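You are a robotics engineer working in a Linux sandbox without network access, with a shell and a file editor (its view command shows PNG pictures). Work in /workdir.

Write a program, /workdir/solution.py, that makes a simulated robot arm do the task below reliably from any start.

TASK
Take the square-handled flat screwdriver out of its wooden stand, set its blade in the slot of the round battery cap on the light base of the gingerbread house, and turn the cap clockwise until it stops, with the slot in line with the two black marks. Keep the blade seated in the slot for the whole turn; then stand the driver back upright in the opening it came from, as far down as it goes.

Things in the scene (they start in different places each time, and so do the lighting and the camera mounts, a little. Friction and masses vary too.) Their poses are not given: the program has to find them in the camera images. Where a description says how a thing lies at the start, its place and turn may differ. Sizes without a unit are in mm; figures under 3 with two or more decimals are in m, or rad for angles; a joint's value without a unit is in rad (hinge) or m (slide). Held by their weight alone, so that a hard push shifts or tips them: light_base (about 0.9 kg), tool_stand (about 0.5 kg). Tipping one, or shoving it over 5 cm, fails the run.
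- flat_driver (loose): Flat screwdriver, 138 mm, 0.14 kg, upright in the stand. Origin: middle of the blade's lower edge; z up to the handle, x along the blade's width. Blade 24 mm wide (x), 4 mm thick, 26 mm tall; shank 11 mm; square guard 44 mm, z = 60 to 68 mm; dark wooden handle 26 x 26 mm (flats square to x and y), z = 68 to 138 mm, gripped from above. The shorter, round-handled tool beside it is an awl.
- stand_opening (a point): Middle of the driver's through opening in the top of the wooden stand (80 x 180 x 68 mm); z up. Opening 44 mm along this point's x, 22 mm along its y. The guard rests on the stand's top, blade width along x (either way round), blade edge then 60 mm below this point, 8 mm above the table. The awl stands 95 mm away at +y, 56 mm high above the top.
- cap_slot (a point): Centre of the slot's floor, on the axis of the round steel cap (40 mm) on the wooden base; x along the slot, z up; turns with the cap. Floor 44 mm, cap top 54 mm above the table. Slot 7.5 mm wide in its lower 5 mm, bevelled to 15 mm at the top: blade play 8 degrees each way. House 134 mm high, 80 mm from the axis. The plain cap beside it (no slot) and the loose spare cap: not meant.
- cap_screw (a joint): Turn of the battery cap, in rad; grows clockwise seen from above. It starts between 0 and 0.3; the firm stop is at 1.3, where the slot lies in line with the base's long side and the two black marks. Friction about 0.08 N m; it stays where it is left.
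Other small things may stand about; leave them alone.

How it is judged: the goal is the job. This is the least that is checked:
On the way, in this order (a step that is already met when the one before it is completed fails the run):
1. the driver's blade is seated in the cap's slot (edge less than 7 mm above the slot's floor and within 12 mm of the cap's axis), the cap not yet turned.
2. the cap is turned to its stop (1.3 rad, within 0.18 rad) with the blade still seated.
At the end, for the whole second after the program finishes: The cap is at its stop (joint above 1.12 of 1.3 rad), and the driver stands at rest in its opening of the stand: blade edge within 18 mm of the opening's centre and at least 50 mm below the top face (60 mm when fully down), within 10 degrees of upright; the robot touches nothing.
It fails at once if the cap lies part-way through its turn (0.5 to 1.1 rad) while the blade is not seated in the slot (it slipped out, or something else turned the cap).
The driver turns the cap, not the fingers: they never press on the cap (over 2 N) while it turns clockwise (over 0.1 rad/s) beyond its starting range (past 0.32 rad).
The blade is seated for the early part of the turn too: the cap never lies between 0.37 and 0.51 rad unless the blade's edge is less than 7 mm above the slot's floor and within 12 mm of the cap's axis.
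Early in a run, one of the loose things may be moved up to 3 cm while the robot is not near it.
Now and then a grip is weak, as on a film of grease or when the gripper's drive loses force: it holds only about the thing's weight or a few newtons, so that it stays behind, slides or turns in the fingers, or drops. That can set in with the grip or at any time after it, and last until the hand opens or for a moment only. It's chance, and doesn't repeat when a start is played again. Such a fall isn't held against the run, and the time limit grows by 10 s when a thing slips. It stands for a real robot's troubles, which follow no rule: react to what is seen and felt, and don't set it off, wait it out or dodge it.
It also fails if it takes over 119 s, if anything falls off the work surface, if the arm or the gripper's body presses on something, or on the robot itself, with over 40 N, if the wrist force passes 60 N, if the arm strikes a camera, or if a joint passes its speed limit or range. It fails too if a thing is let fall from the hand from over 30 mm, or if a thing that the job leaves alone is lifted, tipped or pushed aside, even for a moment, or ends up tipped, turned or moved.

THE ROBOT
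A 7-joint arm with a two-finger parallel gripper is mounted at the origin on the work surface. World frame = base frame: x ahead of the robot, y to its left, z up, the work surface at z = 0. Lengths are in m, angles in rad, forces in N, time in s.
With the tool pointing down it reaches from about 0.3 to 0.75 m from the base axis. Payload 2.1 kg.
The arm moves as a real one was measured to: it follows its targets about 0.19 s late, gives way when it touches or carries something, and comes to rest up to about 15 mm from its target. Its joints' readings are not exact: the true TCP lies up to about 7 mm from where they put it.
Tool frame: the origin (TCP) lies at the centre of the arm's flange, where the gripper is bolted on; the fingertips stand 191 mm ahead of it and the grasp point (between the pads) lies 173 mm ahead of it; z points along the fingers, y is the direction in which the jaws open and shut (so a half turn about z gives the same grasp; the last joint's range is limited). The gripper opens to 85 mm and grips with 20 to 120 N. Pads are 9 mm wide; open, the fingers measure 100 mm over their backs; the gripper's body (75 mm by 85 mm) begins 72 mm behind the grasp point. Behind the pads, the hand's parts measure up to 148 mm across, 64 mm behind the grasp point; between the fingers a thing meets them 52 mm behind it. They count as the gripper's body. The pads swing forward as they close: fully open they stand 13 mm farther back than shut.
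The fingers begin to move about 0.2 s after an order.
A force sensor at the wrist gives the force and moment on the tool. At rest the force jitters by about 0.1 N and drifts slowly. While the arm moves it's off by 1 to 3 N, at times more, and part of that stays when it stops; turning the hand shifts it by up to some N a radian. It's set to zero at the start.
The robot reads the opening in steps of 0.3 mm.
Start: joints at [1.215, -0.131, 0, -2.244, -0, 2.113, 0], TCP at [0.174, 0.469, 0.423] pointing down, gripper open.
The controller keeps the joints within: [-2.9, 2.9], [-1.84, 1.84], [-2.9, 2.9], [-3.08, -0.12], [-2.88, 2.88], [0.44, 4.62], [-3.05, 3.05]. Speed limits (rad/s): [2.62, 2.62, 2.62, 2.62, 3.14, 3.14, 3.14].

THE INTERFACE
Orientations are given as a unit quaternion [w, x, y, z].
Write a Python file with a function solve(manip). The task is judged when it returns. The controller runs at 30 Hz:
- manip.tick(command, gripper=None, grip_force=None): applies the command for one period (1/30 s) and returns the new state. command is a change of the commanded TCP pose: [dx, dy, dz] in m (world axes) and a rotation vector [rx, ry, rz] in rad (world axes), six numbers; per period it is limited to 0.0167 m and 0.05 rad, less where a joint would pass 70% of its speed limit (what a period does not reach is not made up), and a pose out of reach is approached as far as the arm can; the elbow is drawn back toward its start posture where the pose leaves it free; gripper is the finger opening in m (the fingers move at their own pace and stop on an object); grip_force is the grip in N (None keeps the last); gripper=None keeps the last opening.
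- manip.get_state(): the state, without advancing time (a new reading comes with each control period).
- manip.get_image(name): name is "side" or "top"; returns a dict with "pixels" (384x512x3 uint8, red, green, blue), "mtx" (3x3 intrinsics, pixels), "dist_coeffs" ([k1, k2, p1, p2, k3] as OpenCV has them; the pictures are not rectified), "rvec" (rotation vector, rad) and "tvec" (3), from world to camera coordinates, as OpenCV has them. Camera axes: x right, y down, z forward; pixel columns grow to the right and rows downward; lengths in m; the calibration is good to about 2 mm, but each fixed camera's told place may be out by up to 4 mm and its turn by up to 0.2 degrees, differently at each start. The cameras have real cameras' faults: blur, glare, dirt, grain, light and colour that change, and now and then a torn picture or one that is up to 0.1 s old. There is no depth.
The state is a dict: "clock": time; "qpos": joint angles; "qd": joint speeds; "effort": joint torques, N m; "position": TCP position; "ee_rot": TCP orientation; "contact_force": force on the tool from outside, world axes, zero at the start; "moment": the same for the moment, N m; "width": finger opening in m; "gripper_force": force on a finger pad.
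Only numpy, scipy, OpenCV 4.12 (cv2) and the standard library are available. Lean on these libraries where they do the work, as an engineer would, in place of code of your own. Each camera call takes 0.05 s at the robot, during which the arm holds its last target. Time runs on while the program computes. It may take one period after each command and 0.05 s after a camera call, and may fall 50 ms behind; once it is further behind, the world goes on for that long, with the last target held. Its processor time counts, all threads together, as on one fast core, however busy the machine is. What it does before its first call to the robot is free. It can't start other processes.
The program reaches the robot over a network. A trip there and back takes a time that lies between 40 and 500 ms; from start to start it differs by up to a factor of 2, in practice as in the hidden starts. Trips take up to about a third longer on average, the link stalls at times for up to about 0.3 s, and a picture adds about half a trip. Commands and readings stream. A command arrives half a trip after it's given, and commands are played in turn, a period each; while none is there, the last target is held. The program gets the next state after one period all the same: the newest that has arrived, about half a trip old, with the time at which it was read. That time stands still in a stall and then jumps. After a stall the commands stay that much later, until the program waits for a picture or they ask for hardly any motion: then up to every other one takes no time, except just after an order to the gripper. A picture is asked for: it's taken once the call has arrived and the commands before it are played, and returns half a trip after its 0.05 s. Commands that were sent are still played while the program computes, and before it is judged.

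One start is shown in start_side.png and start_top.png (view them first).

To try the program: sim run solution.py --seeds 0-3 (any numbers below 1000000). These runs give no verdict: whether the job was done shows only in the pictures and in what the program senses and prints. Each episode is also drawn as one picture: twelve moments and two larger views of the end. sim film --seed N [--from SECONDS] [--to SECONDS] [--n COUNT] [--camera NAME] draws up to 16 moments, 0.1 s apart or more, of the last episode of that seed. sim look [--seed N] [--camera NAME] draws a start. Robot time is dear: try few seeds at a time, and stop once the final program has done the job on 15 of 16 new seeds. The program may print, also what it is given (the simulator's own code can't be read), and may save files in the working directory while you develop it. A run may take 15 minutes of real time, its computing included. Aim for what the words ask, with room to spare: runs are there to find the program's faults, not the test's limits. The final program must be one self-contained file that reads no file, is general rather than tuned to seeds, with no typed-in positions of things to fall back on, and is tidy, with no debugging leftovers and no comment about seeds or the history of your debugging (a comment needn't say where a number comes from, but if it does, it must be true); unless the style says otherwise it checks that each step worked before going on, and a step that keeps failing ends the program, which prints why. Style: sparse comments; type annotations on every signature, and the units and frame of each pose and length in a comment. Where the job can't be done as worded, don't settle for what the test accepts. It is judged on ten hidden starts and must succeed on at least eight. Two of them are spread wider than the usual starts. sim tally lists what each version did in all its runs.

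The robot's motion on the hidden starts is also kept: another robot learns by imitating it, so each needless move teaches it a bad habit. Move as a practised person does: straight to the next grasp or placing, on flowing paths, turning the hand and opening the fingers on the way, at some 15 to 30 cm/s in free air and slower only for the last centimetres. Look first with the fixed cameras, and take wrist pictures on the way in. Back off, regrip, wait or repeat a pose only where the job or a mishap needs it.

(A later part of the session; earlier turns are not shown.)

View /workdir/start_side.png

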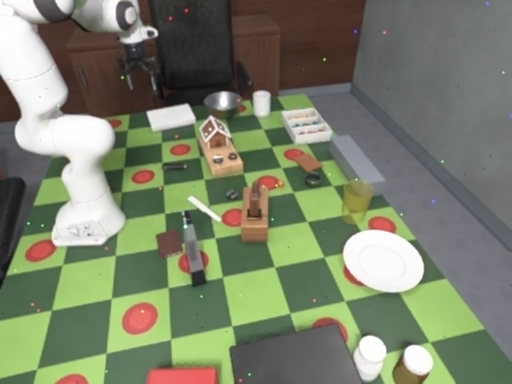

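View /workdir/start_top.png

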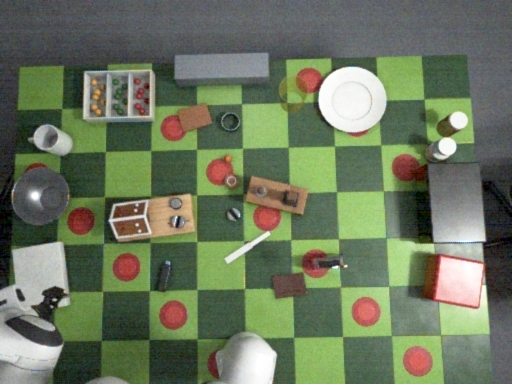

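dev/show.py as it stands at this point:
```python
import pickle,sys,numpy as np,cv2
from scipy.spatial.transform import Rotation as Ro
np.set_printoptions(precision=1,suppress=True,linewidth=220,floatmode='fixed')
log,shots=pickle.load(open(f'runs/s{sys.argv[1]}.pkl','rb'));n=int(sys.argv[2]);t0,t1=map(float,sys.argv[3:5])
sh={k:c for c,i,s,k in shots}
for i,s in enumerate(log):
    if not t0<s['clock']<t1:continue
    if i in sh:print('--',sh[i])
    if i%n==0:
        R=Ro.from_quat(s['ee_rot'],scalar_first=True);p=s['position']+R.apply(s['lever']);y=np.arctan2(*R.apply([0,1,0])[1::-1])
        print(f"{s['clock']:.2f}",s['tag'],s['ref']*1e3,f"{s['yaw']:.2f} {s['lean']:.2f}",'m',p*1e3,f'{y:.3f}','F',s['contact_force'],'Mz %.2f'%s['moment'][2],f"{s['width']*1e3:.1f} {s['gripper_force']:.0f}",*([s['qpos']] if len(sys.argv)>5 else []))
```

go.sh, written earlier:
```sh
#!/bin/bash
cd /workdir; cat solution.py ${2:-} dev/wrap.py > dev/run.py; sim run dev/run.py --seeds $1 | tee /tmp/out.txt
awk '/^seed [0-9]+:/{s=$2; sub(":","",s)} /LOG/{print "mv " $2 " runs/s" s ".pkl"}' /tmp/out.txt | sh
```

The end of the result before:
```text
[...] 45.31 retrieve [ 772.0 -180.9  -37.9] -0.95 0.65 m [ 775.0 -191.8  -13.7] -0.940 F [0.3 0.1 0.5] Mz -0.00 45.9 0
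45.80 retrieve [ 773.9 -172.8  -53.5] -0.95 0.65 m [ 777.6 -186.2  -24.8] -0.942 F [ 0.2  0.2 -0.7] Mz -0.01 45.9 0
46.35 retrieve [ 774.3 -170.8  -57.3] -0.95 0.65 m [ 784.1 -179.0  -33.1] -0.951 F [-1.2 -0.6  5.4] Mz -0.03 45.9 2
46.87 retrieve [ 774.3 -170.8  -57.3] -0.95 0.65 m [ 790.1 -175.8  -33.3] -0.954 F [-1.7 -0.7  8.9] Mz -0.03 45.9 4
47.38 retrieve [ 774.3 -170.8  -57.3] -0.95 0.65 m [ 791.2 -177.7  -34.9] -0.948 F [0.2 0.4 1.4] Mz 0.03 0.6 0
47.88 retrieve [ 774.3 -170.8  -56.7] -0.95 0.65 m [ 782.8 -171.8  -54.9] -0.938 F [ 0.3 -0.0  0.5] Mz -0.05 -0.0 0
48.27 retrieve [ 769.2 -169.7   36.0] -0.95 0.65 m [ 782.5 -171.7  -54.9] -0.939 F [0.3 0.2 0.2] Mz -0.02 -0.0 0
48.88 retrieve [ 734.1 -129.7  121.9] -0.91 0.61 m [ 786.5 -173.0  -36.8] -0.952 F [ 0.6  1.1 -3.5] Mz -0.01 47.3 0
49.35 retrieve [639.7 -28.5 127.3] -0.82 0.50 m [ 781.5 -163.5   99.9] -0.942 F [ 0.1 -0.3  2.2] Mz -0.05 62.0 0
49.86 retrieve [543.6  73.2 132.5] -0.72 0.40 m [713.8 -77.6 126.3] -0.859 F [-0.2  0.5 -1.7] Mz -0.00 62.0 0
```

```bash
cd /workdir && dev/go.sh 31-32 dev/i_weak.py | grep -v -E 'track|LOG|error|drawn|printed|covered'
```

```text
seed 31: ran (31.21 s, 0.68 s of it while the program computed)
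  peaks (forces smoothed over 0.04 s; joint_speed as a share of its limit): {'wrist_N': 8.36, 'joint_speed': 0.47}
    scene [ 0.5    0.007 -0.035] [ 0.583 -0.363 -0.322] [1.09 0.08 0.99]
      sight [1.  0.7 0. ] 0.59
      sight [-0.1  3.2  0. ] 0.43
      seat 0.0 True vs aim [-1.5 -0.4 -1. ] [-1.9  0.6 10.7]
    INJECT 17.4417
      stop True 0.097 -0.008 [ 2.5  4.4 -0.9]
      stow [2.5 1.4 2. ] [-0.9 -0.2 -1.2]
      sight [3.7 2.  0. ] 0.7
    Done: the cap is at its stop and the driver is back in the stand.
    END base yaw -0.03 fit 1.23 slot [1.3  0.95]
seed 32: ran (30.45 s, 0.48 s of it while the program computed)
  peaks (forces smoothed over 0.04 s; joint_speed as a share of its limit): {'wrist_N': 8.83, 'joint_speed': 0.49}
    scene [ 0.562  0.283 -0.183] [ 0.48  -0.199  0.17 ] [1.28 0.26 0.98]
      sight [-1.5 -0.   0. ] 0.65
      sight [-3.7  2.3  0. ] 0.35
      seat 0.0 True vs aim [ 1.6 -0.8  0.1] [-0.5 -0.2  8.7]
    INJECT 17.1083
      stop True 0.109 0.04 [ 5.6 -3.8 -0.1]
      stow [ 1.3 -1.5  1.9] [ 0.2  0.6 -0.6]
      sight [ 1.8 -3.   0. ] 0.54
    Done: the cap is at its stop and the driver is back in the stand.
    END base yaw -0.03 fit 1.59 slot [1.3  0.98]
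2 run
```

```bash
cd /workdir && python dev/show.py 31 8 0 32 | cut -c1-130 | head -130
```

```text
-- side
1.74 inspect_stand [175.1 462.9 152.4] -0.36 0.00 m [174.4 469.3 152.4] -0.356 F [ 0.1 -0.0  0.1] Mz 0.00 85.3 0
1.94 inspect_stand [182.9 447.2 151.8] -0.35 0.00 m [174.4 469.3 152.4] -0.356 F [ 0.1  0.0 -0.0] Mz -0.00 85.3 0
2.31 inspect_stand [212.3 387.7 149.7] -0.35 0.00 m [174.4 469.3 152.4] -0.356 F [-0.0 -0.0  0.0] Mz -0.00 85.3 0
2.58 inspect_stand [245.4 320.8 147.3] -0.34 0.00 m [175.4 468.8 152.4] -0.358 F [-0.6 -0.0 -0.3] Mz 0.00 70.9 0
2.83 inspect_stand [278.5 253.9 144.9] -0.33 0.00 m [187.0 453.8 149.1] -0.357 F [-0.6  0.5 -0.6] Mz -0.00 62.0 0
3.05 inspect_stand [311.6 187.1 142.6] -0.32 0.00 m [216.7 406.7 146.6] -0.355 F [-0.4  1.1 -1.8] Mz 0.00 62.0 0
3.34 inspect_stand [344.8 120.2 140.2] -0.32 0.00 m [257.7 329.6 146.4] -0.351 F [-0.8 -0.7 -1.3] Mz -0.00 62.0 0
3.64 inspect_stand [377.9  53.3 137.8] -0.31 0.00 m [293.3 254.7 143.8] -0.343 F [ 0.1 -1.6 -0.5] Mz -0.01 62.0 0
3.92 inspect_stand [411.0 -13.6 135.4] -0.30 0.00 m [321.0 195.3 141.8] -0.332 F [ 0.4  1.9 -0.3] Mz -0.00 62.0 0
4.16 inspect_stand [444.1 -80.5 133.0] -0.29 0.00 m [350.8 132.0 139.5] -0.326 F [ 0.3  1.0 -1.8] Mz -0.00 62.0 0
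4.41 inspect_stand [ 477.2 -147.3  130.7] -0.29 0.00 m [377.1  68.5 138.4] -0.318 F [ 0.0 -0.7 -0.5] Mz -0.00 62.0 0
4.67 inspect_stand [ 510.3 -214.2  128.3] -0.28 0.00 m [410.0   4.5 137.3] -0.309 F [ 0.8 -0.8  0.3] Mz -0.00 62.0 0
4.98 inspect_stand [ 543.4 -281.1  125.9] -0.27 0.00 m [447.5 -76.6 135.2] -0.298 F [ 0.6  1.7 -0.4] Mz -0.00 62.0 0
5.18 inspect_stand [ 573.8 -342.5  121.1] -0.26 0.00 m [ 470.8 -125.6  134.7] -0.293 F [ 0.0 -1.3 -3.0] Mz -0.00 62.0 0
5.49 inspect_stand [ 583.5 -362.0   98.5] -0.26 0.00 m [ 510.1 -204.3  134.1] -0.287 F [ 1.3 -0.1  1.5] Mz -0.00 62.0 0
5.78 inspect_stand [ 583.5 -362.1   83.5] -0.26 0.00 m [ 544.1 -278.1  133.4] -0.278 F [ 1.5 -0.5  1.4] Mz -0.00 62.0 0
-- side
7.01 grasp [ 584.3 -361.7   76.2] -0.26 0.00 m [ 590.8 -362.3   77.1] -0.260 F [-0.2  0.1 -0.1] Mz 0.01 62.0 0
7.25 grasp [ 583.7 -362.0   61.1] -0.26 0.00 m [ 591.0 -362.0   77.4] -0.260 F [-0.0  0.1  0.1] Mz 0.00 62.0 0
7.53 grasp [ 583.5 -362.1   30.1] -0.26 0.00 m [ 591.0 -361.9   77.4] -0.260 F [ 0.1 -0.0  0.1] Mz 0.00 62.0 0
7.81 grasp [ 583.5 -362.1    9.7] -0.26 0.00 m [ 592.0 -362.0   76.8] -0.260 F [ 0.3 -0.2 -0.2] Mz 0.00 62.0 0
8.03 grasp [ 583.5 -362.1    8.0] -0.26 0.00 m [ 592.2 -362.4   65.0] -0.261 F [0.1 0.4 1.7] Mz -0.00 62.0 0
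-- side
10.12 carry_to_cap [ 583.4 -362.5    7.6] -0.26 -0.00 m [ 591.4 -363.1    8.0] -0.261 F [-0.2  0.1 -0.0] Mz 0.00 24.2 78
10.39 carry_to_cap [ 583.4 -362.5   36.8] -0.26 -0.00 m [ 591.4 -363.1    8.0] -0.261 F [-0.2  0.0 -0.0] Mz -0.00 24.2 78
10.62 carry_to_cap [ 583.4 -362.5   80.3] -0.26 -0.00 m [ 591.4 -363.1    8.0] -0.261 F [-0.3  0.3  0.8] Mz 0.00 24.2 78
10.95 carry_to_cap [ 582.5 -359.0  136.8] -0.26 -0.00 m [ 592.9 -363.5   12.4] -0.260 F [ 0.2  0.2 -2.8] Mz 0.00 24.2 78
11.22 carry_to_cap [ 570.7 -314.0  164.5] -0.28 0.00 m [ 594.0 -363.0   46.6] -0.259 F [ 0.0 -0.4 -1.7] Mz 0.00 24.2 78
11.43 carry_to_cap [ 551.9 -242.2  165.0] -0.30 0.00 m [ 594.2 -362.7   87.3] -0.259 F [-0.9 -0.9 -0.5] Mz -0.00 24.2 78
11.64 carry_to_cap [ 532.9 -170.0  165.0] -0.32 0.00 m [ 593.0 -360.6  129.0] -0.260 F [ 1.6 -0.9 -1.0] Mz -0.00 24.2 78
12.01 carry_to_cap [513.9 -97.8 165.0] -0.35 0.00 m [ 587.6 -308.9  173.5] -0.282 F [-0.0  0.4 -0.9] Mz -0.00 24.2 78
12.28 carry_to_cap [495.2 -26.6 164.3] -0.37 0.00 m [ 572.1 -233.4  170.6] -0.300 F [ 1.0  1.1 -3.9] Mz -0.00 24.2 78
12.56 carry_to_cap [484.9  12.9 140.3] -0.39 0.00 m [ 551.0 -162.8  170.4] -0.318 F [ 0.4  1.0 -3.1] Mz 0.00 24.2 78
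12.71 carry_to_cap [484.3  15.0 100.5] -0.39 0.00 m [ 539.8 -128.3  170.5] -0.332 F [-0.2  0.6 -2.1] Mz -0.00 24.2 78
13.07 carry_to_cap [484.3  15.0  80.4] -0.39 0.00 m [512.0 -30.9 169.8] -0.357 F [-0.7 -0.3 -1.1] Mz 0.01 24.2 78
13.32 carry_to_cap [484.3  15.0  76.0] -0.39 0.00 m [498.0  16.7 155.2] -0.369 F [-0.1  1.0 -2.7] Mz 0.00 24.2 78
-- side
14.55 seat [485.7  15.5  76.7] -0.39 0.00 m [491.9  18.9  79.5] -0.385 F [-0.1  0.0 -1.3] Mz 0.00 24.2 78
14.86 seat [483.6  14.0  66.5] -0.39 0.00 m [491.9  18.9  79.5] -0.385 F [-0.1  0.1 -1.3] Mz -0.01 24.2 78
15.09 seat [482.6  13.3  56.0] -0.39 0.00 m [491.9  18.9  79.5] -0.385 F [ 0.0  0.0 -1.2] Mz 0.00 24.2 78
15.41 seat [482.6  13.3  45.8] -0.39 0.00 m [491.5  18.3  75.8] -0.386 F [ 0.3 -0.1 -1.0] Mz 0.01 24.2 78
15.66 seat [482.6  13.3  44.0] -0.39 0.00 m [489.1  16.8  65.5] -0.388 F [-0.7 -0.6 -1.5] Mz -0.00 24.2 78
15.93 seat [482.6  13.3  44.0] -0.39 0.00 m [488.1  16.4  55.0] -0.388 F [-0.9 -0.5 -1.5] Mz 0.01 24.2 78
16.16 seat [482.6  13.3  44.0] -0.39 0.00 m [488.1  16.5  47.2] -0.386 F [ 0.2 -0.0 -1.7] Mz 0.00 24.2 78
16.44 turn [482.6  13.3  44.0] -0.39 0.00 m [486.9  16.4  43.1] -0.386 F [-1.0 -0.1  5.0] Mz 0.00 24.2 79
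16.72 turn [482.6  13.3  44.0] -0.43 0.00 m [486.9  16.4  43.1] -0.385 F [-0.7 -0.2  5.3] Mz -0.01 24.2 79
16.98 turn [482.4  13.3  44.0] -0.60 0.00 m [486.9  16.4  43.1] -0.385 F [-0.8 -0.2  5.3] Mz -0.01 24.2 79
17.27 turn [482.2  13.3  44.0] -0.78 0.00 m [486.9  16.4  43.1] -0.388 F [-0.9 -0.2  5.3] Mz 0.01 24.2 79
17.54 turn [482.0  13.3  44.0] -0.97 0.00 m [487.0  16.7  43.1] -0.463 F [-0.4  0.5  4.2] Mz 0.01 24.2 79
17.79 turn [481.8  13.4  44.0] -1.16 0.00 m [487.3  17.7  43.1] -0.616 F [-0.3 -0.2  4.8] Mz 0.10 24.2 79
18.02 turn [481.6  13.4  44.0] -1.34 0.00 m [487.4  18.3  43.1] -0.771 F [-0.5  0.9  4.1] Mz 0.09 24.2 79
18.28 turn [481.4  13.4  44.0] -1.53 0.00 m [487.6  19.0  43.1] -0.950 F [-0.1  0.8  4.2] Mz 0.09 24.2 79
18.56 turn [481.2  13.5  44.0] -1.71 0.00 m [487.9  19.7  43.1] -1.142 F [1.2 0.6 3.4] Mz 0.11 24.2 79
18.84 turn [481.1  13.5  44.0] -1.79 0.00 m [488.4  20.2  43.1] -1.340 F [0.7 0.5 4.1] Mz 0.10 24.2 79
19.08 turn [481.1  13.5  44.0] -1.81 0.00 m [488.8  20.6  43.1] -1.489 F [1.1 0.0 3.2] Mz 0.11 24.2 79
19.38 turn [481.1  13.5  44.0] -1.82 0.00 m [489.3  21.0  43.1] -1.685 F [1.5 0.5 3.5] Mz 0.10 24.2 79
19.62 turn [481.1  13.5  44.0] -1.83 0.00 m [489.3  21.0  43.1] -1.770 F [1.4 0.3 3.6] Mz 0.10 24.2 79
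19.93 turn [481.1  13.5  44.0] -1.85 0.00 m [489.3  21.0  43.1] -1.800 F [1.0 0.7 3.6] Mz 0.12 24.2 79
20.18 turn [481.1  13.5  44.0] -1.86 0.00 m [489.3  20.9  43.1] -1.812 F [0.7 0.6 4.7] Mz 0.16 24.2 79
20.47 stow [478.4  12.0  46.8] -1.84 0.00 m [489.2  20.8  43.0] -1.825 F [-0.1  0.9  5.6] Mz 0.20 24.2 79
20.62 stow [478.4  12.0  49.5] -1.72 0.00 m [489.1  20.7  43.0] -1.832 F [-0.4  0.9  6.0] Mz 0.22 24.2 79
20.98 stow [478.4  12.0  74.5] -1.68 0.00 m [488.6  20.4  43.2] -1.848 F [-0.8  0.8  2.7] Mz 0.21 24.2 79
21.23 stow [479.3   8.7 136.0] -1.67 0.00 m [488.5  20.1  43.3] -1.838 F [-0.8  0.8 -0.5] Mz 0.12 24.2 78
21.53 stow [491.7 -35.8 164.5] -1.51 0.00 m [488.8  17.7  45.1] -1.734 F [ 0.3 -1.4 -1.1] Mz 0.01 24.2 78
21.73 stow [ 511.4 -107.3  165.0] -1.25 0.00 m [487.3  16.6  58.5] -1.695 F [-1.3 -0.4 -3.1] Mz 0.01 24.2 78
22.07 stow [ 531.4 -179.3  165.0] -0.99 0.00 m [490.2  13.1 131.2] -1.663 F [-0.1  1.3 -2.0] Mz 0.00 24.2 78
22.33 stow [ 551.3 -251.3  165.0] -0.73 0.00 m [502.5 -30.7 169.9] -1.507 F [-0.5  0.9 -0.6] Mz 0.01 24.2 78
22.59 stow [ 570.9 -322.1  164.2] -0.47 0.00 m [ 517.4 -105.7  167.4] -1.274 F [-0.4  1.2  0.2] Mz -0.01 24.2 78
22.82 stow [ 581.6 -360.7  139.5] -0.33 0.00 m [ 531.8 -168.8  165.3] -1.055 F [-1.1  0.9 -0.8] Mz -0.00 24.2 78
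23.12 stow [ 582.1 -362.7   93.9] -0.32 0.00 m [ 552.8 -251.1  167.0] -0.750 F [ 0.2  0.9 -2.9] Mz 0.00 24.2 78
23.28 stow [ 582.1 -362.7   71.9] -0.32 0.00 m [ 563.0 -293.4  167.5] -0.596 F [-0.1 -0.2 -1.3] Mz -0.00 24.2 78
23.64 stow [ 582.1 -362.7   55.9] -0.32 0.00 m [ 582.3 -361.7  146.2] -0.358 F [-0.2  0.3 -1.4] Mz -0.01 24.2 78
23.90 stow [ 582.1 -362.7   39.9] -0.32 0.00 m [ 589.6 -366.2   99.3] -0.325 F [-0.2 -0.0 -3.1] Mz -0.01 24.2 78
24.19 stow [ 582.1 -362.7   23.9] -0.32 0.00 m [ 590.9 -363.8   68.2] -0.322 F [-0.4 -0.5 -1.4] Mz -0.01 24.2 78
24.38 stow [ 582.1 -362.7    9.0] -0.32 0.00 m [ 590.7 -363.9   60.2] -0.323 F [ 0.1 -0.1 -0.2] Mz -0.00 24.2 78
24.70 stow [ 582.1 -362.7    4.0] -0.32 0.00 m [ 590.8 -362.9   42.3] -0.323 F [ 0.4  0.2 -1.1] Mz -0.01 24.2 78
24.99 stow [ 582.1 -362.7    4.0] -0.32 0.00 m [ 591.0 -362.1   24.2] -0.323 F [ 0.2 -0.8 -1.2] Mz -0.00 24.2 78
25.27 release [ 582.2 -362.3    7.3] -0.32 0.00 m [ 591.0 -361.5   11.7] -0.322 F [-0.5  0.1 -1.4] Mz 0.00 24.2 78
25.54 release [ 582.2 -362.3    7.3] -0.32 0.00 m [ 592.3 -362.1   11.4] -0.321 F [-0.8  0.4  2.5] Mz -0.01 24.2 79
25.80 inspect_stand [ 582.2 -362.3   16.2] -0.32 0.00 m [ 592.5 -362.3   11.4] -0.321 F [-0.9  0.7  3.9] Mz -0.00 24.2 79
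26.07 inspect_stand [ 582.2 -362.3   59.0] -0.32 0.00 m [ 592.6 -362.4   11.3] -0.321 F [-0.1 -0.2 -0.0] Mz 0.00 25.0 48
26.30 inspect_stand [ 582.2 -362.3   82.4] -0.32 0.00 m [ 591.0 -361.4    7.5] -0.321 F [-0.1  0.2 -0.1] Mz 0.00 57.8 0
```

```bash
cd /workdir && cat > dev/rel.py <<'EOF'
import pickle,sys,numpy as np
from scipy.spatial.transform import Rotation as Ro
np.set_printoptions(precision=1,suppress=True,linewidth=220,floatmode='fixed')
for seed in sys.argv[1:]:
    log,shots=pickle.load(open(f'runs/s{seed}.pkl','rb'))
    def tip(s):return s['position']+Ro.from_quat(s['ee_rot'],scalar_first=True).apply([0,0,.271])
    c=[i for i,s in enumerate(log) if s['tag']=='carry_to_cap']; c=[i for i in c if i-1 not in c][-1]
    t=[i for i,s in enumerate(log) if s['tag']=='turn']
    r=[i for i,s in enumerate(log) if s['tag']=='release'][0 if seed!='28' else -1]
    k=[i for i in range(r,len(log)) if log[i]['gripper_force']>70][-1]
    print(seed,'grasp z %.1f'%(tip(log[c])[2]*1e3),'seat-36 %.1f'%(tip(log[t[20]])[2]*1e3-36),'end-36 %.1f'%(tip(log[t[-1]])[2]*1e3-36),'release %.1f'%(tip(log[k])[2]*1e3),np.array(log[k]['contact_force']),'dxy',(tip(log[k])-tip(log[c]))[:2]*1e3, 'M',np.array(log[k]['moment'])*100)
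EOF
python dev/rel.py 18 19 20 21 22 23 24 25 26 27 28 31 32 8 9 10 11
```

```text
18 grasp z 9.8 seat-36 8.4 end-36 8.4 release 9.4 [-0.6  0.3  2.8] dxy [7.0 2.1] M [ 4.9 14.3  0.7]
19 grasp z 10.2 seat-36 9.5 end-36 9.4 release 41.1 [-0.1 -0.0  0.1] dxy [  3.2 -72.5] M [98.5 -4.6 -2.4]
20 grasp z 8.4 seat-36 7.9 end-36 7.9 release 7.8 [-1.5 -0.6  5.2] dxy [4.9 3.9] M [-5.8 39.7  2.4]
21 grasp z 8.4 seat-36 8.1 end-36 8.0 release 8.6 [-0.9  0.1  3.3] dxy [2.0 6.2] M [-3.0 24.8 -1.1]
22 grasp z 2.1 seat-36 1.4 end-36 1.4 release 1.8 [-1.8  1.2  8.1] dxy [12.8  7.7] M [31.8 52.5 -0.5]
23 grasp z 8.7 seat-36 8.0 end-36 8.1 release 8.7 [-1.4  0.0  5.0] dxy [5.3 0.8] M [-1.2 40.4  0.0]
24 grasp z 7.6 seat-36 7.5 end-36 7.5 release 7.6 [-1.3  0.3  3.8] dxy [7.1 0.4] M [10.6 27.1  1.0]
25 grasp z 9.2 seat-36 9.1 end-36 9.2 release 9.4 [-0.7  0.2  1.8] dxy [6.3 2.8] M [ 0.6 11.3 -0.4]
26 grasp z 8.6 seat-36 8.4 end-36 8.6 release 8.7 [-1.2  0.0  4.9] dxy [8.4 1.1] M [ 2.4 37.1 -0.6]
27 grasp z 8.4 seat-36 8.2 end-36 8.3 release 8.2 [-1.1  0.1  4.4] dxy [4.7 2.1] M [-6.9 26.7 -0.0]
28 grasp z 1.7 seat-36 1.4 end-36 1.4 release 1.7 [-0.6  0.2  2.7] dxy [5.0 3.0] M [ 2.5 13.2 -0.3]
31 grasp z 11.3 seat-36 10.4 end-36 10.4 release 11.3 [-1.1  0.7  5.1] dxy [1.1 0.4] M [11.0 28.8 -1.0]
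32 grasp z 8.6 seat-36 8.4 end-36 8.5 release 7.9 [-1.5  0.2  6.4] dxy [ 2.0 -0.1] M [13.7 53.0  2.6]
8 grasp z 8.4 seat-36 8.3 end-36 8.7 release 8.4 [-1.0 -0.1  5.7] dxy [2.2 4.2] M [-15.2  32.9  -2.1]
9 grasp z 8.7 seat-36 8.1 end-36 8.2 release 8.4 [-1.1  0.7  3.4] dxy [2.6 4.8] M [-3.7 23.1 -2.6]
10 grasp z 8.1 seat-36 7.3 end-36 7.4 release 8.3 [-1.1 -1.0  4.3] dxy [4.8 1.1] M [-10.1  23.3   0.1]
11 grasp z 8.5 seat-36 8.2 end-36 8.4 release 8.5 [-1.1 -0.1  5.0] dxy [0.5 2.1] M [-11.4  28.4  -1.4]
```

```bash
cd /workdir && cat > dev/i_weak.py <<'EOF'

# dev only: fake a weak-grip reading from mid-turn until the hand opens
FAKE=dict(gripper_force=10.)
_step=Arm.step;_I={'on':None}
def _istep(self,pos,yaw,lean):
    import sys
    if _I['on'] is None and sys._getframe(2).f_code.co_name=='turn':
        _I['n']=_I.get('n',0)+1
        if _I['n']>42:_I['on']=True;print('INJECT',self.state['clock'])
    if _I['on'] and self.opening>0:_I['on']=False
    _step(self,pos,yaw,lean)
    if _I['on']:self.state=dict(self.state,**FAKE)
Arm.step=_istep
EOF
sed 's/FAKE=dict(gripper_force=10.)/FAKE=dict(gripper_force=10.,width=.0285)/' dev/i_weak.py > dev/i_pry.py
dev/go.sh 33 dev/i_weak.py | grep -v -E 'track|LOG|error|drawn|printed|covered'; dev/go.sh 34 dev/i_pry.py | grep -v -E 'track|LOG|error|drawn|printed|covered'; python dev/show.py 33 3 0 40 | grep -E 'regrip|make_firm' | cut -c1-130; echo; python dev/show.py 34 4 0 40 | grep -E 'turn|regrip|make_firm' | cut -c1-130
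```

```text
seed 33: ran (33.74 s, 0.7 s of it while the program computed)
  peaks (forces smoothed over 0.04 s; joint_speed as a share of its limit): {'wrist_N': 11.83, 'joint_speed': 0.48}
    scene [ 0.543  0.21  -0.248] [ 0.623 -0.204  0.045] [1.21 0.12 0.98]
      sight [-1.9  1.5  0. ] 0.52
      sight [0.8 3.9 0. ] 0.27
      seat 0.0 True vs aim [ 0.1 -0.6 -0.5] [-1.   0.4  6.7]
    INJECT 17.375
      stop True 0.091 0.004 [ 1.2  3.  -0.7]
    The grip is weak; gripping again.
      stow [ 1.5 -0.1  1.7] [-0.4 -0.7 -1.6]
      sight [ 4.1 -0.9  0. ] 0.49
    Done: the cap is at its stop and the driver is back in the stand.
    END base yaw -0.01 fit 1.67 slot [1.3  0.98]
1 run
seed 34: ran (35.03 s, 0.4 s of it while the program computed)
  peaks (forces smoothed over 0.04 s; joint_speed as a share of its limit): {'wrist_N': 8.19, 'joint_speed': 0.33}
    scene [ 0.511 -0.359  0.15 ] [0.658 0.086 0.413] [1.26 0.04 0.97]
      sight [-1.2  1.   0. ] 0.68
      sight [2.2 4.9 0. ] 0.59
      seat 0.0 True vs aim [-0.   2.9 -0.6] [-0.4  0.4  6.6]
    INJECT 16.825
    The grip is weak; gripping again.
      stop True 0.089 0.015 [ 3.5  3.8 -0.1]
      stow [ 1.6 -0.6  2.3] [ 0.4  0.6 -1.9]
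      sight [ 2.1 -4.6  0. ] 0.71
    Done: the cap is at its stop and the driver is back in the stand.
    END base yaw -0.03 fit 1.75 slot [1.3  0.97]
1 run
9.41 make_firm [ 621.9 -205.1    8.0] -0.00 0.00 m [ 629.2 -203.7    9.4] 0.000 F [ 0.0 -0.3 -1.4] Mz -0.00 24.2 78
19.60 regrip_in_slot [544.0 226.2  44.0] -2.07 0.00 m [549.4 234.0  43.3] -2.016 F [1.2 1.9 4.4] Mz 0.16 24.2 79
19.76 regrip_in_slot [544.0 226.2  44.0] -2.07 0.00 m [549.4 234.0  43.3] -2.022 F [0.8 1.6 4.8] Mz 0.20 24.2 79
19.88 regrip_in_slot [544.0 226.2  44.0] -2.07 0.00 m [549.4 234.0  43.3] -2.028 F [1.0 1.7 4.7] Mz 0.22 24.2 79
19.98 regrip_in_slot [544.0 226.2  44.0] -2.07 0.00 m [549.4 234.0  43.3] -2.032 F [0.0 1.4 5.4] Mz 0.23 24.2 79
20.07 regrip_in_slot [544.0 226.2  44.0] -2.07 0.00 m [549.4 234.0  43.3] -2.037 F [0.4 1.6 5.0] Mz 0.25 24.2 79
20.16 regrip [544.0 226.2  44.0] -2.07 0.00 m [549.4 234.0  43.3] -2.040 F [-0.5  1.3  5.8] Mz 0.25 24.2 79
20.23 regrip [544.0 226.2  44.0] -2.07 0.00 m [549.4 234.0  43.3] -2.044 F [-0.3  1.5  6.0] Mz 0.26 24.2 79
20.33 regrip [544.0 226.2  44.0] -2.07 0.00 m [549.4 233.9  43.3] -2.049 F [-0.8  1.0  6.4] Mz 0.28 24.2 79
20.43 regrip [544.0 226.2  44.0] -2.07 0.00 m [549.3 233.9  43.2] -2.052 F [-0.7  1.2  8.7] Mz 0.29 24.2 79
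20.57 regrip [544.0 226.2  44.0] -2.07 0.00 m [549.2 233.9  43.2] -2.053 F [-0.7  1.1  9.7] Mz 0.30 24.2 79
20.62 regrip [544.0 226.2  44.0] -2.07 0.00 m [549.2 233.9  43.2] -2.053 F [-0.8  1.1 10.2] Mz 0.30 24.2 79
20.68 regrip [544.0 226.2  44.0] -2.07 0.00 m [549.2 233.9  43.1] -2.054 F [-0.8  1.0 10.3] Mz 0.31 24.2 79
20.77 regrip [544.0 226.2  44.0] -2.07 0.00 m [549.2 233.9  43.1] -2.054 F [-0.8  0.9 10.9] Mz 0.30 24.2 79
20.93 regrip [544.0 226.2  44.0] -2.07 0.00 m [549.2 233.9  43.1] -2.054 F [-0.8  1.0 11.7] Mz 0.31 24.2 79
21.00 regrip [544.0 226.2  44.0] -2.07 0.00 m [548.1 233.2  41.7] -2.057 F [0.6 0.4 1.1] Mz 0.00 30.3 0
21.10 regrip [544.0 226.2  44.0] -2.07 0.00 m [542.7 229.0  33.9] -2.064 F [-2.0  1.1 11.5] Mz 0.02 34.2 8
21.27 regrip [544.0 226.2  44.0] -2.07 0.00 m [545.3 229.2  34.9] -2.068 F [-0.3  0.4  7.7] Mz 0.00 24.5 73
21.38 regrip [544.0 226.2  44.0] -2.07 0.00 m [545.3 229.2  34.9] -2.068 F [-0.6 -0.2  7.3] Mz 0.01 24.5 73
21.46 regrip [544.0 226.2  44.0] -2.07 0.00 m [545.3 229.2  34.8] -2.069 F [-0.6 -0.4  7.5] Mz 0.00 24.5 73
21.56 regrip [544.0 226.2  44.0] -2.07 0.00 m [545.3 229.3  34.8] -2.069 F [-0.6 -0.4  7.7] Mz 0.01 24.5 74
21.67 regrip [544.0 226.2  44.0] -2.07 0.00 m [545.3 229.3  34.8] -2.069 F [-0.7 -0.3  8.1] Mz 0.02 24.5 74
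21.73 make_firm [544.0 226.2  44.0] -2.07 0.00 m [545.3 229.3  34.8] -2.069 F [-0.6 -0.4  8.3] Mz 0.02 24.5 74
21.82 regrip_in_slot [544.0 226.2  52.8] -2.07 0.00 m [545.3 229.3  44.0] -2.070 F [-0.7 -0.5  8.5] Mz 0.02 24.5 74
21.92 regrip_in_slot [544.0 226.2  50.4] -2.07 0.00 m [545.3 229.3  44.0] -2.070 F [-0.7 -0.4  8.9] Mz 0.02 24.5 74
22.02 regrip_in_slot [544.0 226.2  46.7] -2.07 0.00 m [545.3 229.3  44.0] -2.070 F [-0.7 -0.4  8.8] Mz 0.02 24.5 74
22.16 regrip_in_slot [544.0 226.2  44.4] -2.07 0.00 m [545.3 229.3  44.0] -2.070 F [-0.7 -0.5  8.7] Mz 0.02 24.5 74
22.27 regrip_in_slot [544.0 226.2  44.0] -2.07 0.00 m [545.3 229.3  44.0] -2.070 F [-0.6 -0.5  8.8] Mz 0.02 24.5 74

15.38 turn [ 491.2 -351.4   44.0] -0.16 0.00 m [ 497.9 -349.5   43.4] -0.160 F [-0.4  0.5  6.7] Mz 0.01 24.2 79
15.53 turn [ 491.2 -351.4   44.0] -0.17 0.00 m [ 497.9 -349.5   43.3] -0.161 F [-0.6  0.5  7.6] Mz 0.01 24.2 79
15.75 turn [ 491.2 -351.3   44.0] -0.21 0.00 m [ 497.9 -349.5   43.3] -0.161 F [-0.5  0.6  7.7] Mz 0.00 24.2 79
15.82 turn [ 491.3 -351.2   44.0] -0.28 0.00 m [ 497.9 -349.5   43.3] -0.161 F [-0.4  0.6  7.6] Mz 0.00 24.2 79
15.99 turn [ 491.3 -351.0   44.0] -0.37 0.00 m [ 497.9 -349.5   43.4] -0.161 F [-0.5  0.5  7.6] Mz 0.00 24.2 79
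16.12 turn [ 491.3 -350.8   44.0] -0.46 0.00 m [ 497.9 -349.5   43.4] -0.161 F [-0.5  0.4  7.6] Mz 0.00 24.2 79
16.26 turn [ 491.3 -350.6   44.0] -0.56 0.00 m [ 497.9 -349.5   43.4] -0.161 F [-0.5  0.4  7.3] Mz 0.01 24.2 79
16.41 turn [ 491.4 -350.5   44.0] -0.65 0.00 m [ 497.9 -349.5   43.4] -0.163 F [-0.7  0.3  7.1] Mz 0.01 24.2 79
16.55 turn [ 491.4 -350.3   44.0] -0.74 0.00 m [ 497.9 -349.6   43.4] -0.180 F [-0.2  0.6  7.3] Mz 0.01 24.2 79
16.68 turn [ 491.4 -350.1   44.0] -0.84 0.00 m [ 498.1 -349.6   43.4] -0.227 F [-0.7  0.2  7.1] Mz 0.02 24.2 79
16.79 turn [ 491.5 -349.9   44.0] -0.93 0.00 m [ 498.2 -349.8   43.5] -0.286 F [-0.9 -0.5  4.4] Mz 0.04 24.2 79
16.96 turn [ 491.5 -349.8   44.0] -0.97 0.00 m [ 498.1 -350.4   43.5] -0.393 F [-0.7 -0.4  5.1] Mz 0.09 24.2 79
17.08 turn [ 491.5 -349.7   44.0] -0.90 0.00 m [ 498.1 -350.4   43.5] -0.478 F [-1.6 -0.9  5.9] Mz 0.10 24.2 79
17.17 turn [ 491.5 -349.4   44.0] -0.76 0.00 m [ 498.0 -350.4   43.5] -0.535 F [-1.9 -0.9  7.3] Mz 0.10 24.2 79
17.24 turn [ 491.6 -349.2   44.0] -0.61 0.00 m [ 497.9 -350.4   43.5] -0.587 F [-1.7  0.1  6.7] Mz 0.10 24.2 79
17.40 turn [ 491.6 -349.0   44.0] -0.46 0.00 m [ 497.7 -350.3   43.5] -0.697 F [-2.3  0.6  6.9] Mz 0.11 24.2 79
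17.62 turn [ 491.6 -348.7   44.0] -0.32 0.00 m [ 497.5 -350.1   43.5] -0.847 F [-2.3  1.1  7.8] Mz 0.10 24.2 79
17.75 turn [ 491.6 -348.6   44.0] -0.21 0.00 m [ 497.5 -349.9   43.5] -0.926 F [-2.2 -0.2  7.2] Mz 0.09 24.2 79
17.82 turn [ 491.6 -348.6   44.0] -0.20 0.00 m [ 497.5 -349.9   43.5] -0.935 F [-2.2  0.7  7.0] Mz 0.08 24.2 79
17.95 regrip_in_slot [ 491.6 -348.6   44.0] -0.20 0.00 m [ 497.4 -349.9   43.5] -0.902 F [-0.7 -0.6  5.4] Mz -0.01 24.2 79
18.11 regrip_in_slot [ 491.6 -348.6   44.0] -0.20 0.00 m [ 498.0 -349.9   43.5] -0.770 F [-0.8 -0.9  4.5] Mz -0.01 24.2 79
18.22 regrip_in_slot [ 491.6 -348.6   44.0] -0.20 0.00 m [ 498.2 -349.7   43.5] -0.660 F [-0.4 -0.3  5.9] Mz -0.01 24.2 79
18.40 regrip [ 491.6 -348.6   44.0] -0.20 0.00 m [ 497.8 -350.6   43.5] -0.464 F [-0.3  0.1  4.5] Mz -0.10 24.2 79
18.54 regrip [ 491.6 -348.6   44.0] -0.20 0.00 m [ 498.1 -350.6   43.5] -0.322 F [-0.6 -1.9  4.1] Mz -0.09 24.2 79
18.67 regrip [ 491.6 -348.6   44.0] -0.20 0.00 m [ 498.2 -350.7   43.5] -0.249 F [ 1.2 -1.6  4.6] Mz -0.08 24.2 79
18.77 regrip [ 491.6 -348.6   44.0] -0.20 0.00 m [ 498.2 -350.6   43.4] -0.223 F [ 0.6 -1.4  5.4] Mz -0.09 24.2 79
18.96 regrip [ 491.6 -348.6   44.0] -0.20 0.00 m [ 498.2 -350.6   43.4] -0.211 F [ 0.7 -2.0  6.8] Mz -0.09 24.2 79
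19.07 regrip [ 491.6 -348.6   44.0] -0.20 0.00 m [ 498.2 -350.6   43.4] -0.209 F [ 0.8 -1.8  6.8] Mz -0.08 24.2 79
19.20 regrip [ 491.6 -348.6   44.0] -0.20 0.00 m [ 498.2 -350.6   43.4] -0.209 F [ 0.6 -1.8  6.9] Mz -0.08 24.2 79
19.32 regrip [ 491.6 -348.6   44.0] -0.20 0.00 m [ 496.8 -349.4   42.0] -0.209 F [-0.0  0.0  0.6] Mz -0.01 31.4 0
19.48 regrip [ 491.6 -348.6   44.0] -0.20 0.00 m [ 492.6 -343.3   35.3] -0.205 F [ 1.5 -0.0  4.7] Mz -0.00 37.3 3
19.62 regrip [ 491.6 -348.6   44.0] -0.20 0.00 m [ 495.1 -343.1   36.7] -0.203 F [0.0 0.3 4.1] Mz -0.01 24.5 77
19.73 regrip [ 491.6 -348.6   44.0] -0.20 0.00 m [ 495.0 -343.1   36.7] -0.203 F [0.4 0.5 4.7] Mz -0.02 24.5 77
19.86 make_firm [ 491.6 -348.6   44.0] -0.20 0.00 m [ 495.0 -343.1   36.7] -0.203 F [0.4 0.4 4.4] Mz -0.01 24.5 77
19.99 regrip_in_slot [ 491.6 -348.5   50.4] -0.20 0.00 m [ 495.0 -343.1   44.0] -0.203 F [0.3 0.5 4.4] Mz -0.01 24.5 77
20.12 regrip_in_slot [ 491.6 -348.5   46.3] -0.20 0.00 m [ 495.0 -343.1   44.0] -0.203 F [0.4 0.4 4.4] Mz -0.01 24.5 77
20.27 regrip_in_slot [ 491.6 -348.5   44.1] -0.20 0.00 m [ 495.0 -343.1   44.0] -0.203 F [0.3 0.3 4.5] Mz -0.01 24.5 77
20.41 turn [ 491.6 -348.5   44.0] -0.20 0.00 m [ 495.0 -343.1   44.0] -0.203 F [0.3 0.4 4.5] Mz -0.01 24.5 77
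20.53 turn [ 491.6 -348.5   44.0] -0.21 0.00 m [ 495.0 -343.1   44.0] -0.203 F [0.3 0.4 4.4] Mz -0.01 24.5 77
20.69 turn [ 491.6 -348.5   44.0] -0.26 0.00 m [ 495.0 -343.1   44.0] -0.203 F [0.3 0.4 4.5] Mz -0.01 24.5 77
20.82 turn [ 491.6 -348.5   44.0] -0.34 0.00 m [ 495.0 -343.1   44.0] -0.203 F [0.3 0.2 3.6] Mz -0.01 24.5 77
20.94 turn [ 491.6 -348.5   44.0] -0.43 0.00 m [ 495.1 -343.1   44.1] -0.203 F [-0.3  0.6  3.6] Mz -0.02 24.5 77
21.07 turn [ 491.6 -348.5   44.0] -0.53 0.00 m [ 495.1 -343.2   44.0] -0.203 F [-0.6  1.0  4.9] Mz -0.02 24.5 77
21.20 turn [ 491.6 -348.5   44.0] -0.62 0.00 m [ 495.1 -343.2   44.0] -0.203 F [-0.7  0.9  4.9] Mz -0.01 24.5 77
21.32 turn [ 491.6 -348.5   44.0] -0.71 0.00 m [ 495.1 -343.2   44.0] -0.203 F [-0.6  1.0  4.9] Mz -0.00 24.5 77
21.47 turn [ 491.6 -348.5   44.0] -0.81 0.00 m [ 495.4 -343.4   44.0] -0.229 F [-0.3  1.1  5.0] Mz 0.01 24.5 77
21.59 turn [ 491.6 -348.5   44.0] -0.90 0.00 m [ 495.9 -343.8   44.0] -0.283 F [0.5 1.2 4.9] Mz 0.01 24.5 77
21.73 turn [ 491.6 -348.5   44.0] -0.99 0.00 m [ 496.5 -344.2   44.0] -0.362 F [-0.1  1.0  3.8] Mz 0.00 24.5 77
21.88 turn [ 491.6 -348.5   44.0] -1.09 0.00 m [ 496.9 -344.7   44.0] -0.462 F [1.0 1.3 4.2] Mz 0.02 24.5 77
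22.01 turn [ 491.6 -348.5   44.0] -1.18 0.00 m [ 497.9 -344.0   44.0] -0.552 F [-0.1  1.0  4.3] Mz 0.08 24.5 77
22.13 turn [ 491.6 -348.5   44.0] -1.27 0.00 m [ 498.2 -344.0   43.9] -0.637 F [1.4 0.8 4.9] Mz 0.10 24.5 77
22.29 turn [ 491.6 -348.5   44.0] -1.37 0.00 m [ 498.8 -344.0   43.9] -0.747 F [1.2 2.0 4.3] Mz 0.10 24.5 77
22.42 turn [ 491.6 -348.5   44.0] -1.46 0.00 m [ 499.2 -344.0   43.9] -0.834 F [1.2 0.6 4.8] Mz 0.10 24.5 77
22.52 turn [ 491.6 -348.6   44.0] -1.54 0.00 m [ 499.5 -344.0   43.9] -0.904 F [1.3 0.5 4.2] Mz 0.09 24.5 77
22.64 turn [ 491.6 -348.6   44.0] -1.59 0.00 m [ 499.9 -344.1   43.9] -0.991 F [1.7 1.0 4.5] Mz 0.09 24.5 77
22.81 turn [ 491.6 -348.6   44.0] -1.61 0.00 m [ 500.4 -344.3   43.9] -1.108 F [0.8 1.2 4.7] Mz 0.10 24.5 77
22.94 turn [ 491.6 -348.6   44.0] -1.62 0.00 m [ 500.8 -344.5   43.9] -1.201 F [1.8 0.8 3.8] Mz 0.09 24.5 77
22.99 turn [ 491.6 -348.6   44.0] -1.62 0.00 m [ 500.9 -344.5   43.9] -1.236 F [1.5 0.1 3.8] Mz 0.10 24.5 77
23.10 turn [ 491.6 -348.6   44.0] -1.63 0.00 m [ 501.2 -344.7   43.9] -1.312 F [1.8 0.9 4.4] Mz 0.09 24.5 77
23.31 turn [ 491.6 -348.6   44.0] -1.64 0.00 m [ 501.8 -345.1   43.9] -1.454 F [2.6 0.5 3.0] Mz 0.10 24.5 77
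23.38 turn [ 491.6 -348.6   44.0] -1.64 0.00 m [ 501.7 -345.3   43.9] -1.499 F [1.8 1.2 3.5] Mz 0.09 24.5 77
23.60 turn [ 491.6 -348.6   44.0] -1.65 0.00 m [ 501.5 -345.5   43.9] -1.578 F [2.3 0.7 4.1] Mz 0.09 24.5 77
23.71 turn [ 491.6 -348.6   44.0] -1.66 0.00 m [ 501.4 -345.6   43.9] -1.594 F [1.7 0.8 3.9] Mz 0.12 24.5 77
23.88 turn [ 491.6 -348.6   44.0] -1.66 0.00 m [ 501.4 -345.7   43.9] -1.606 F [1.0 0.5 4.2] Mz 0.16 24.5 77
```

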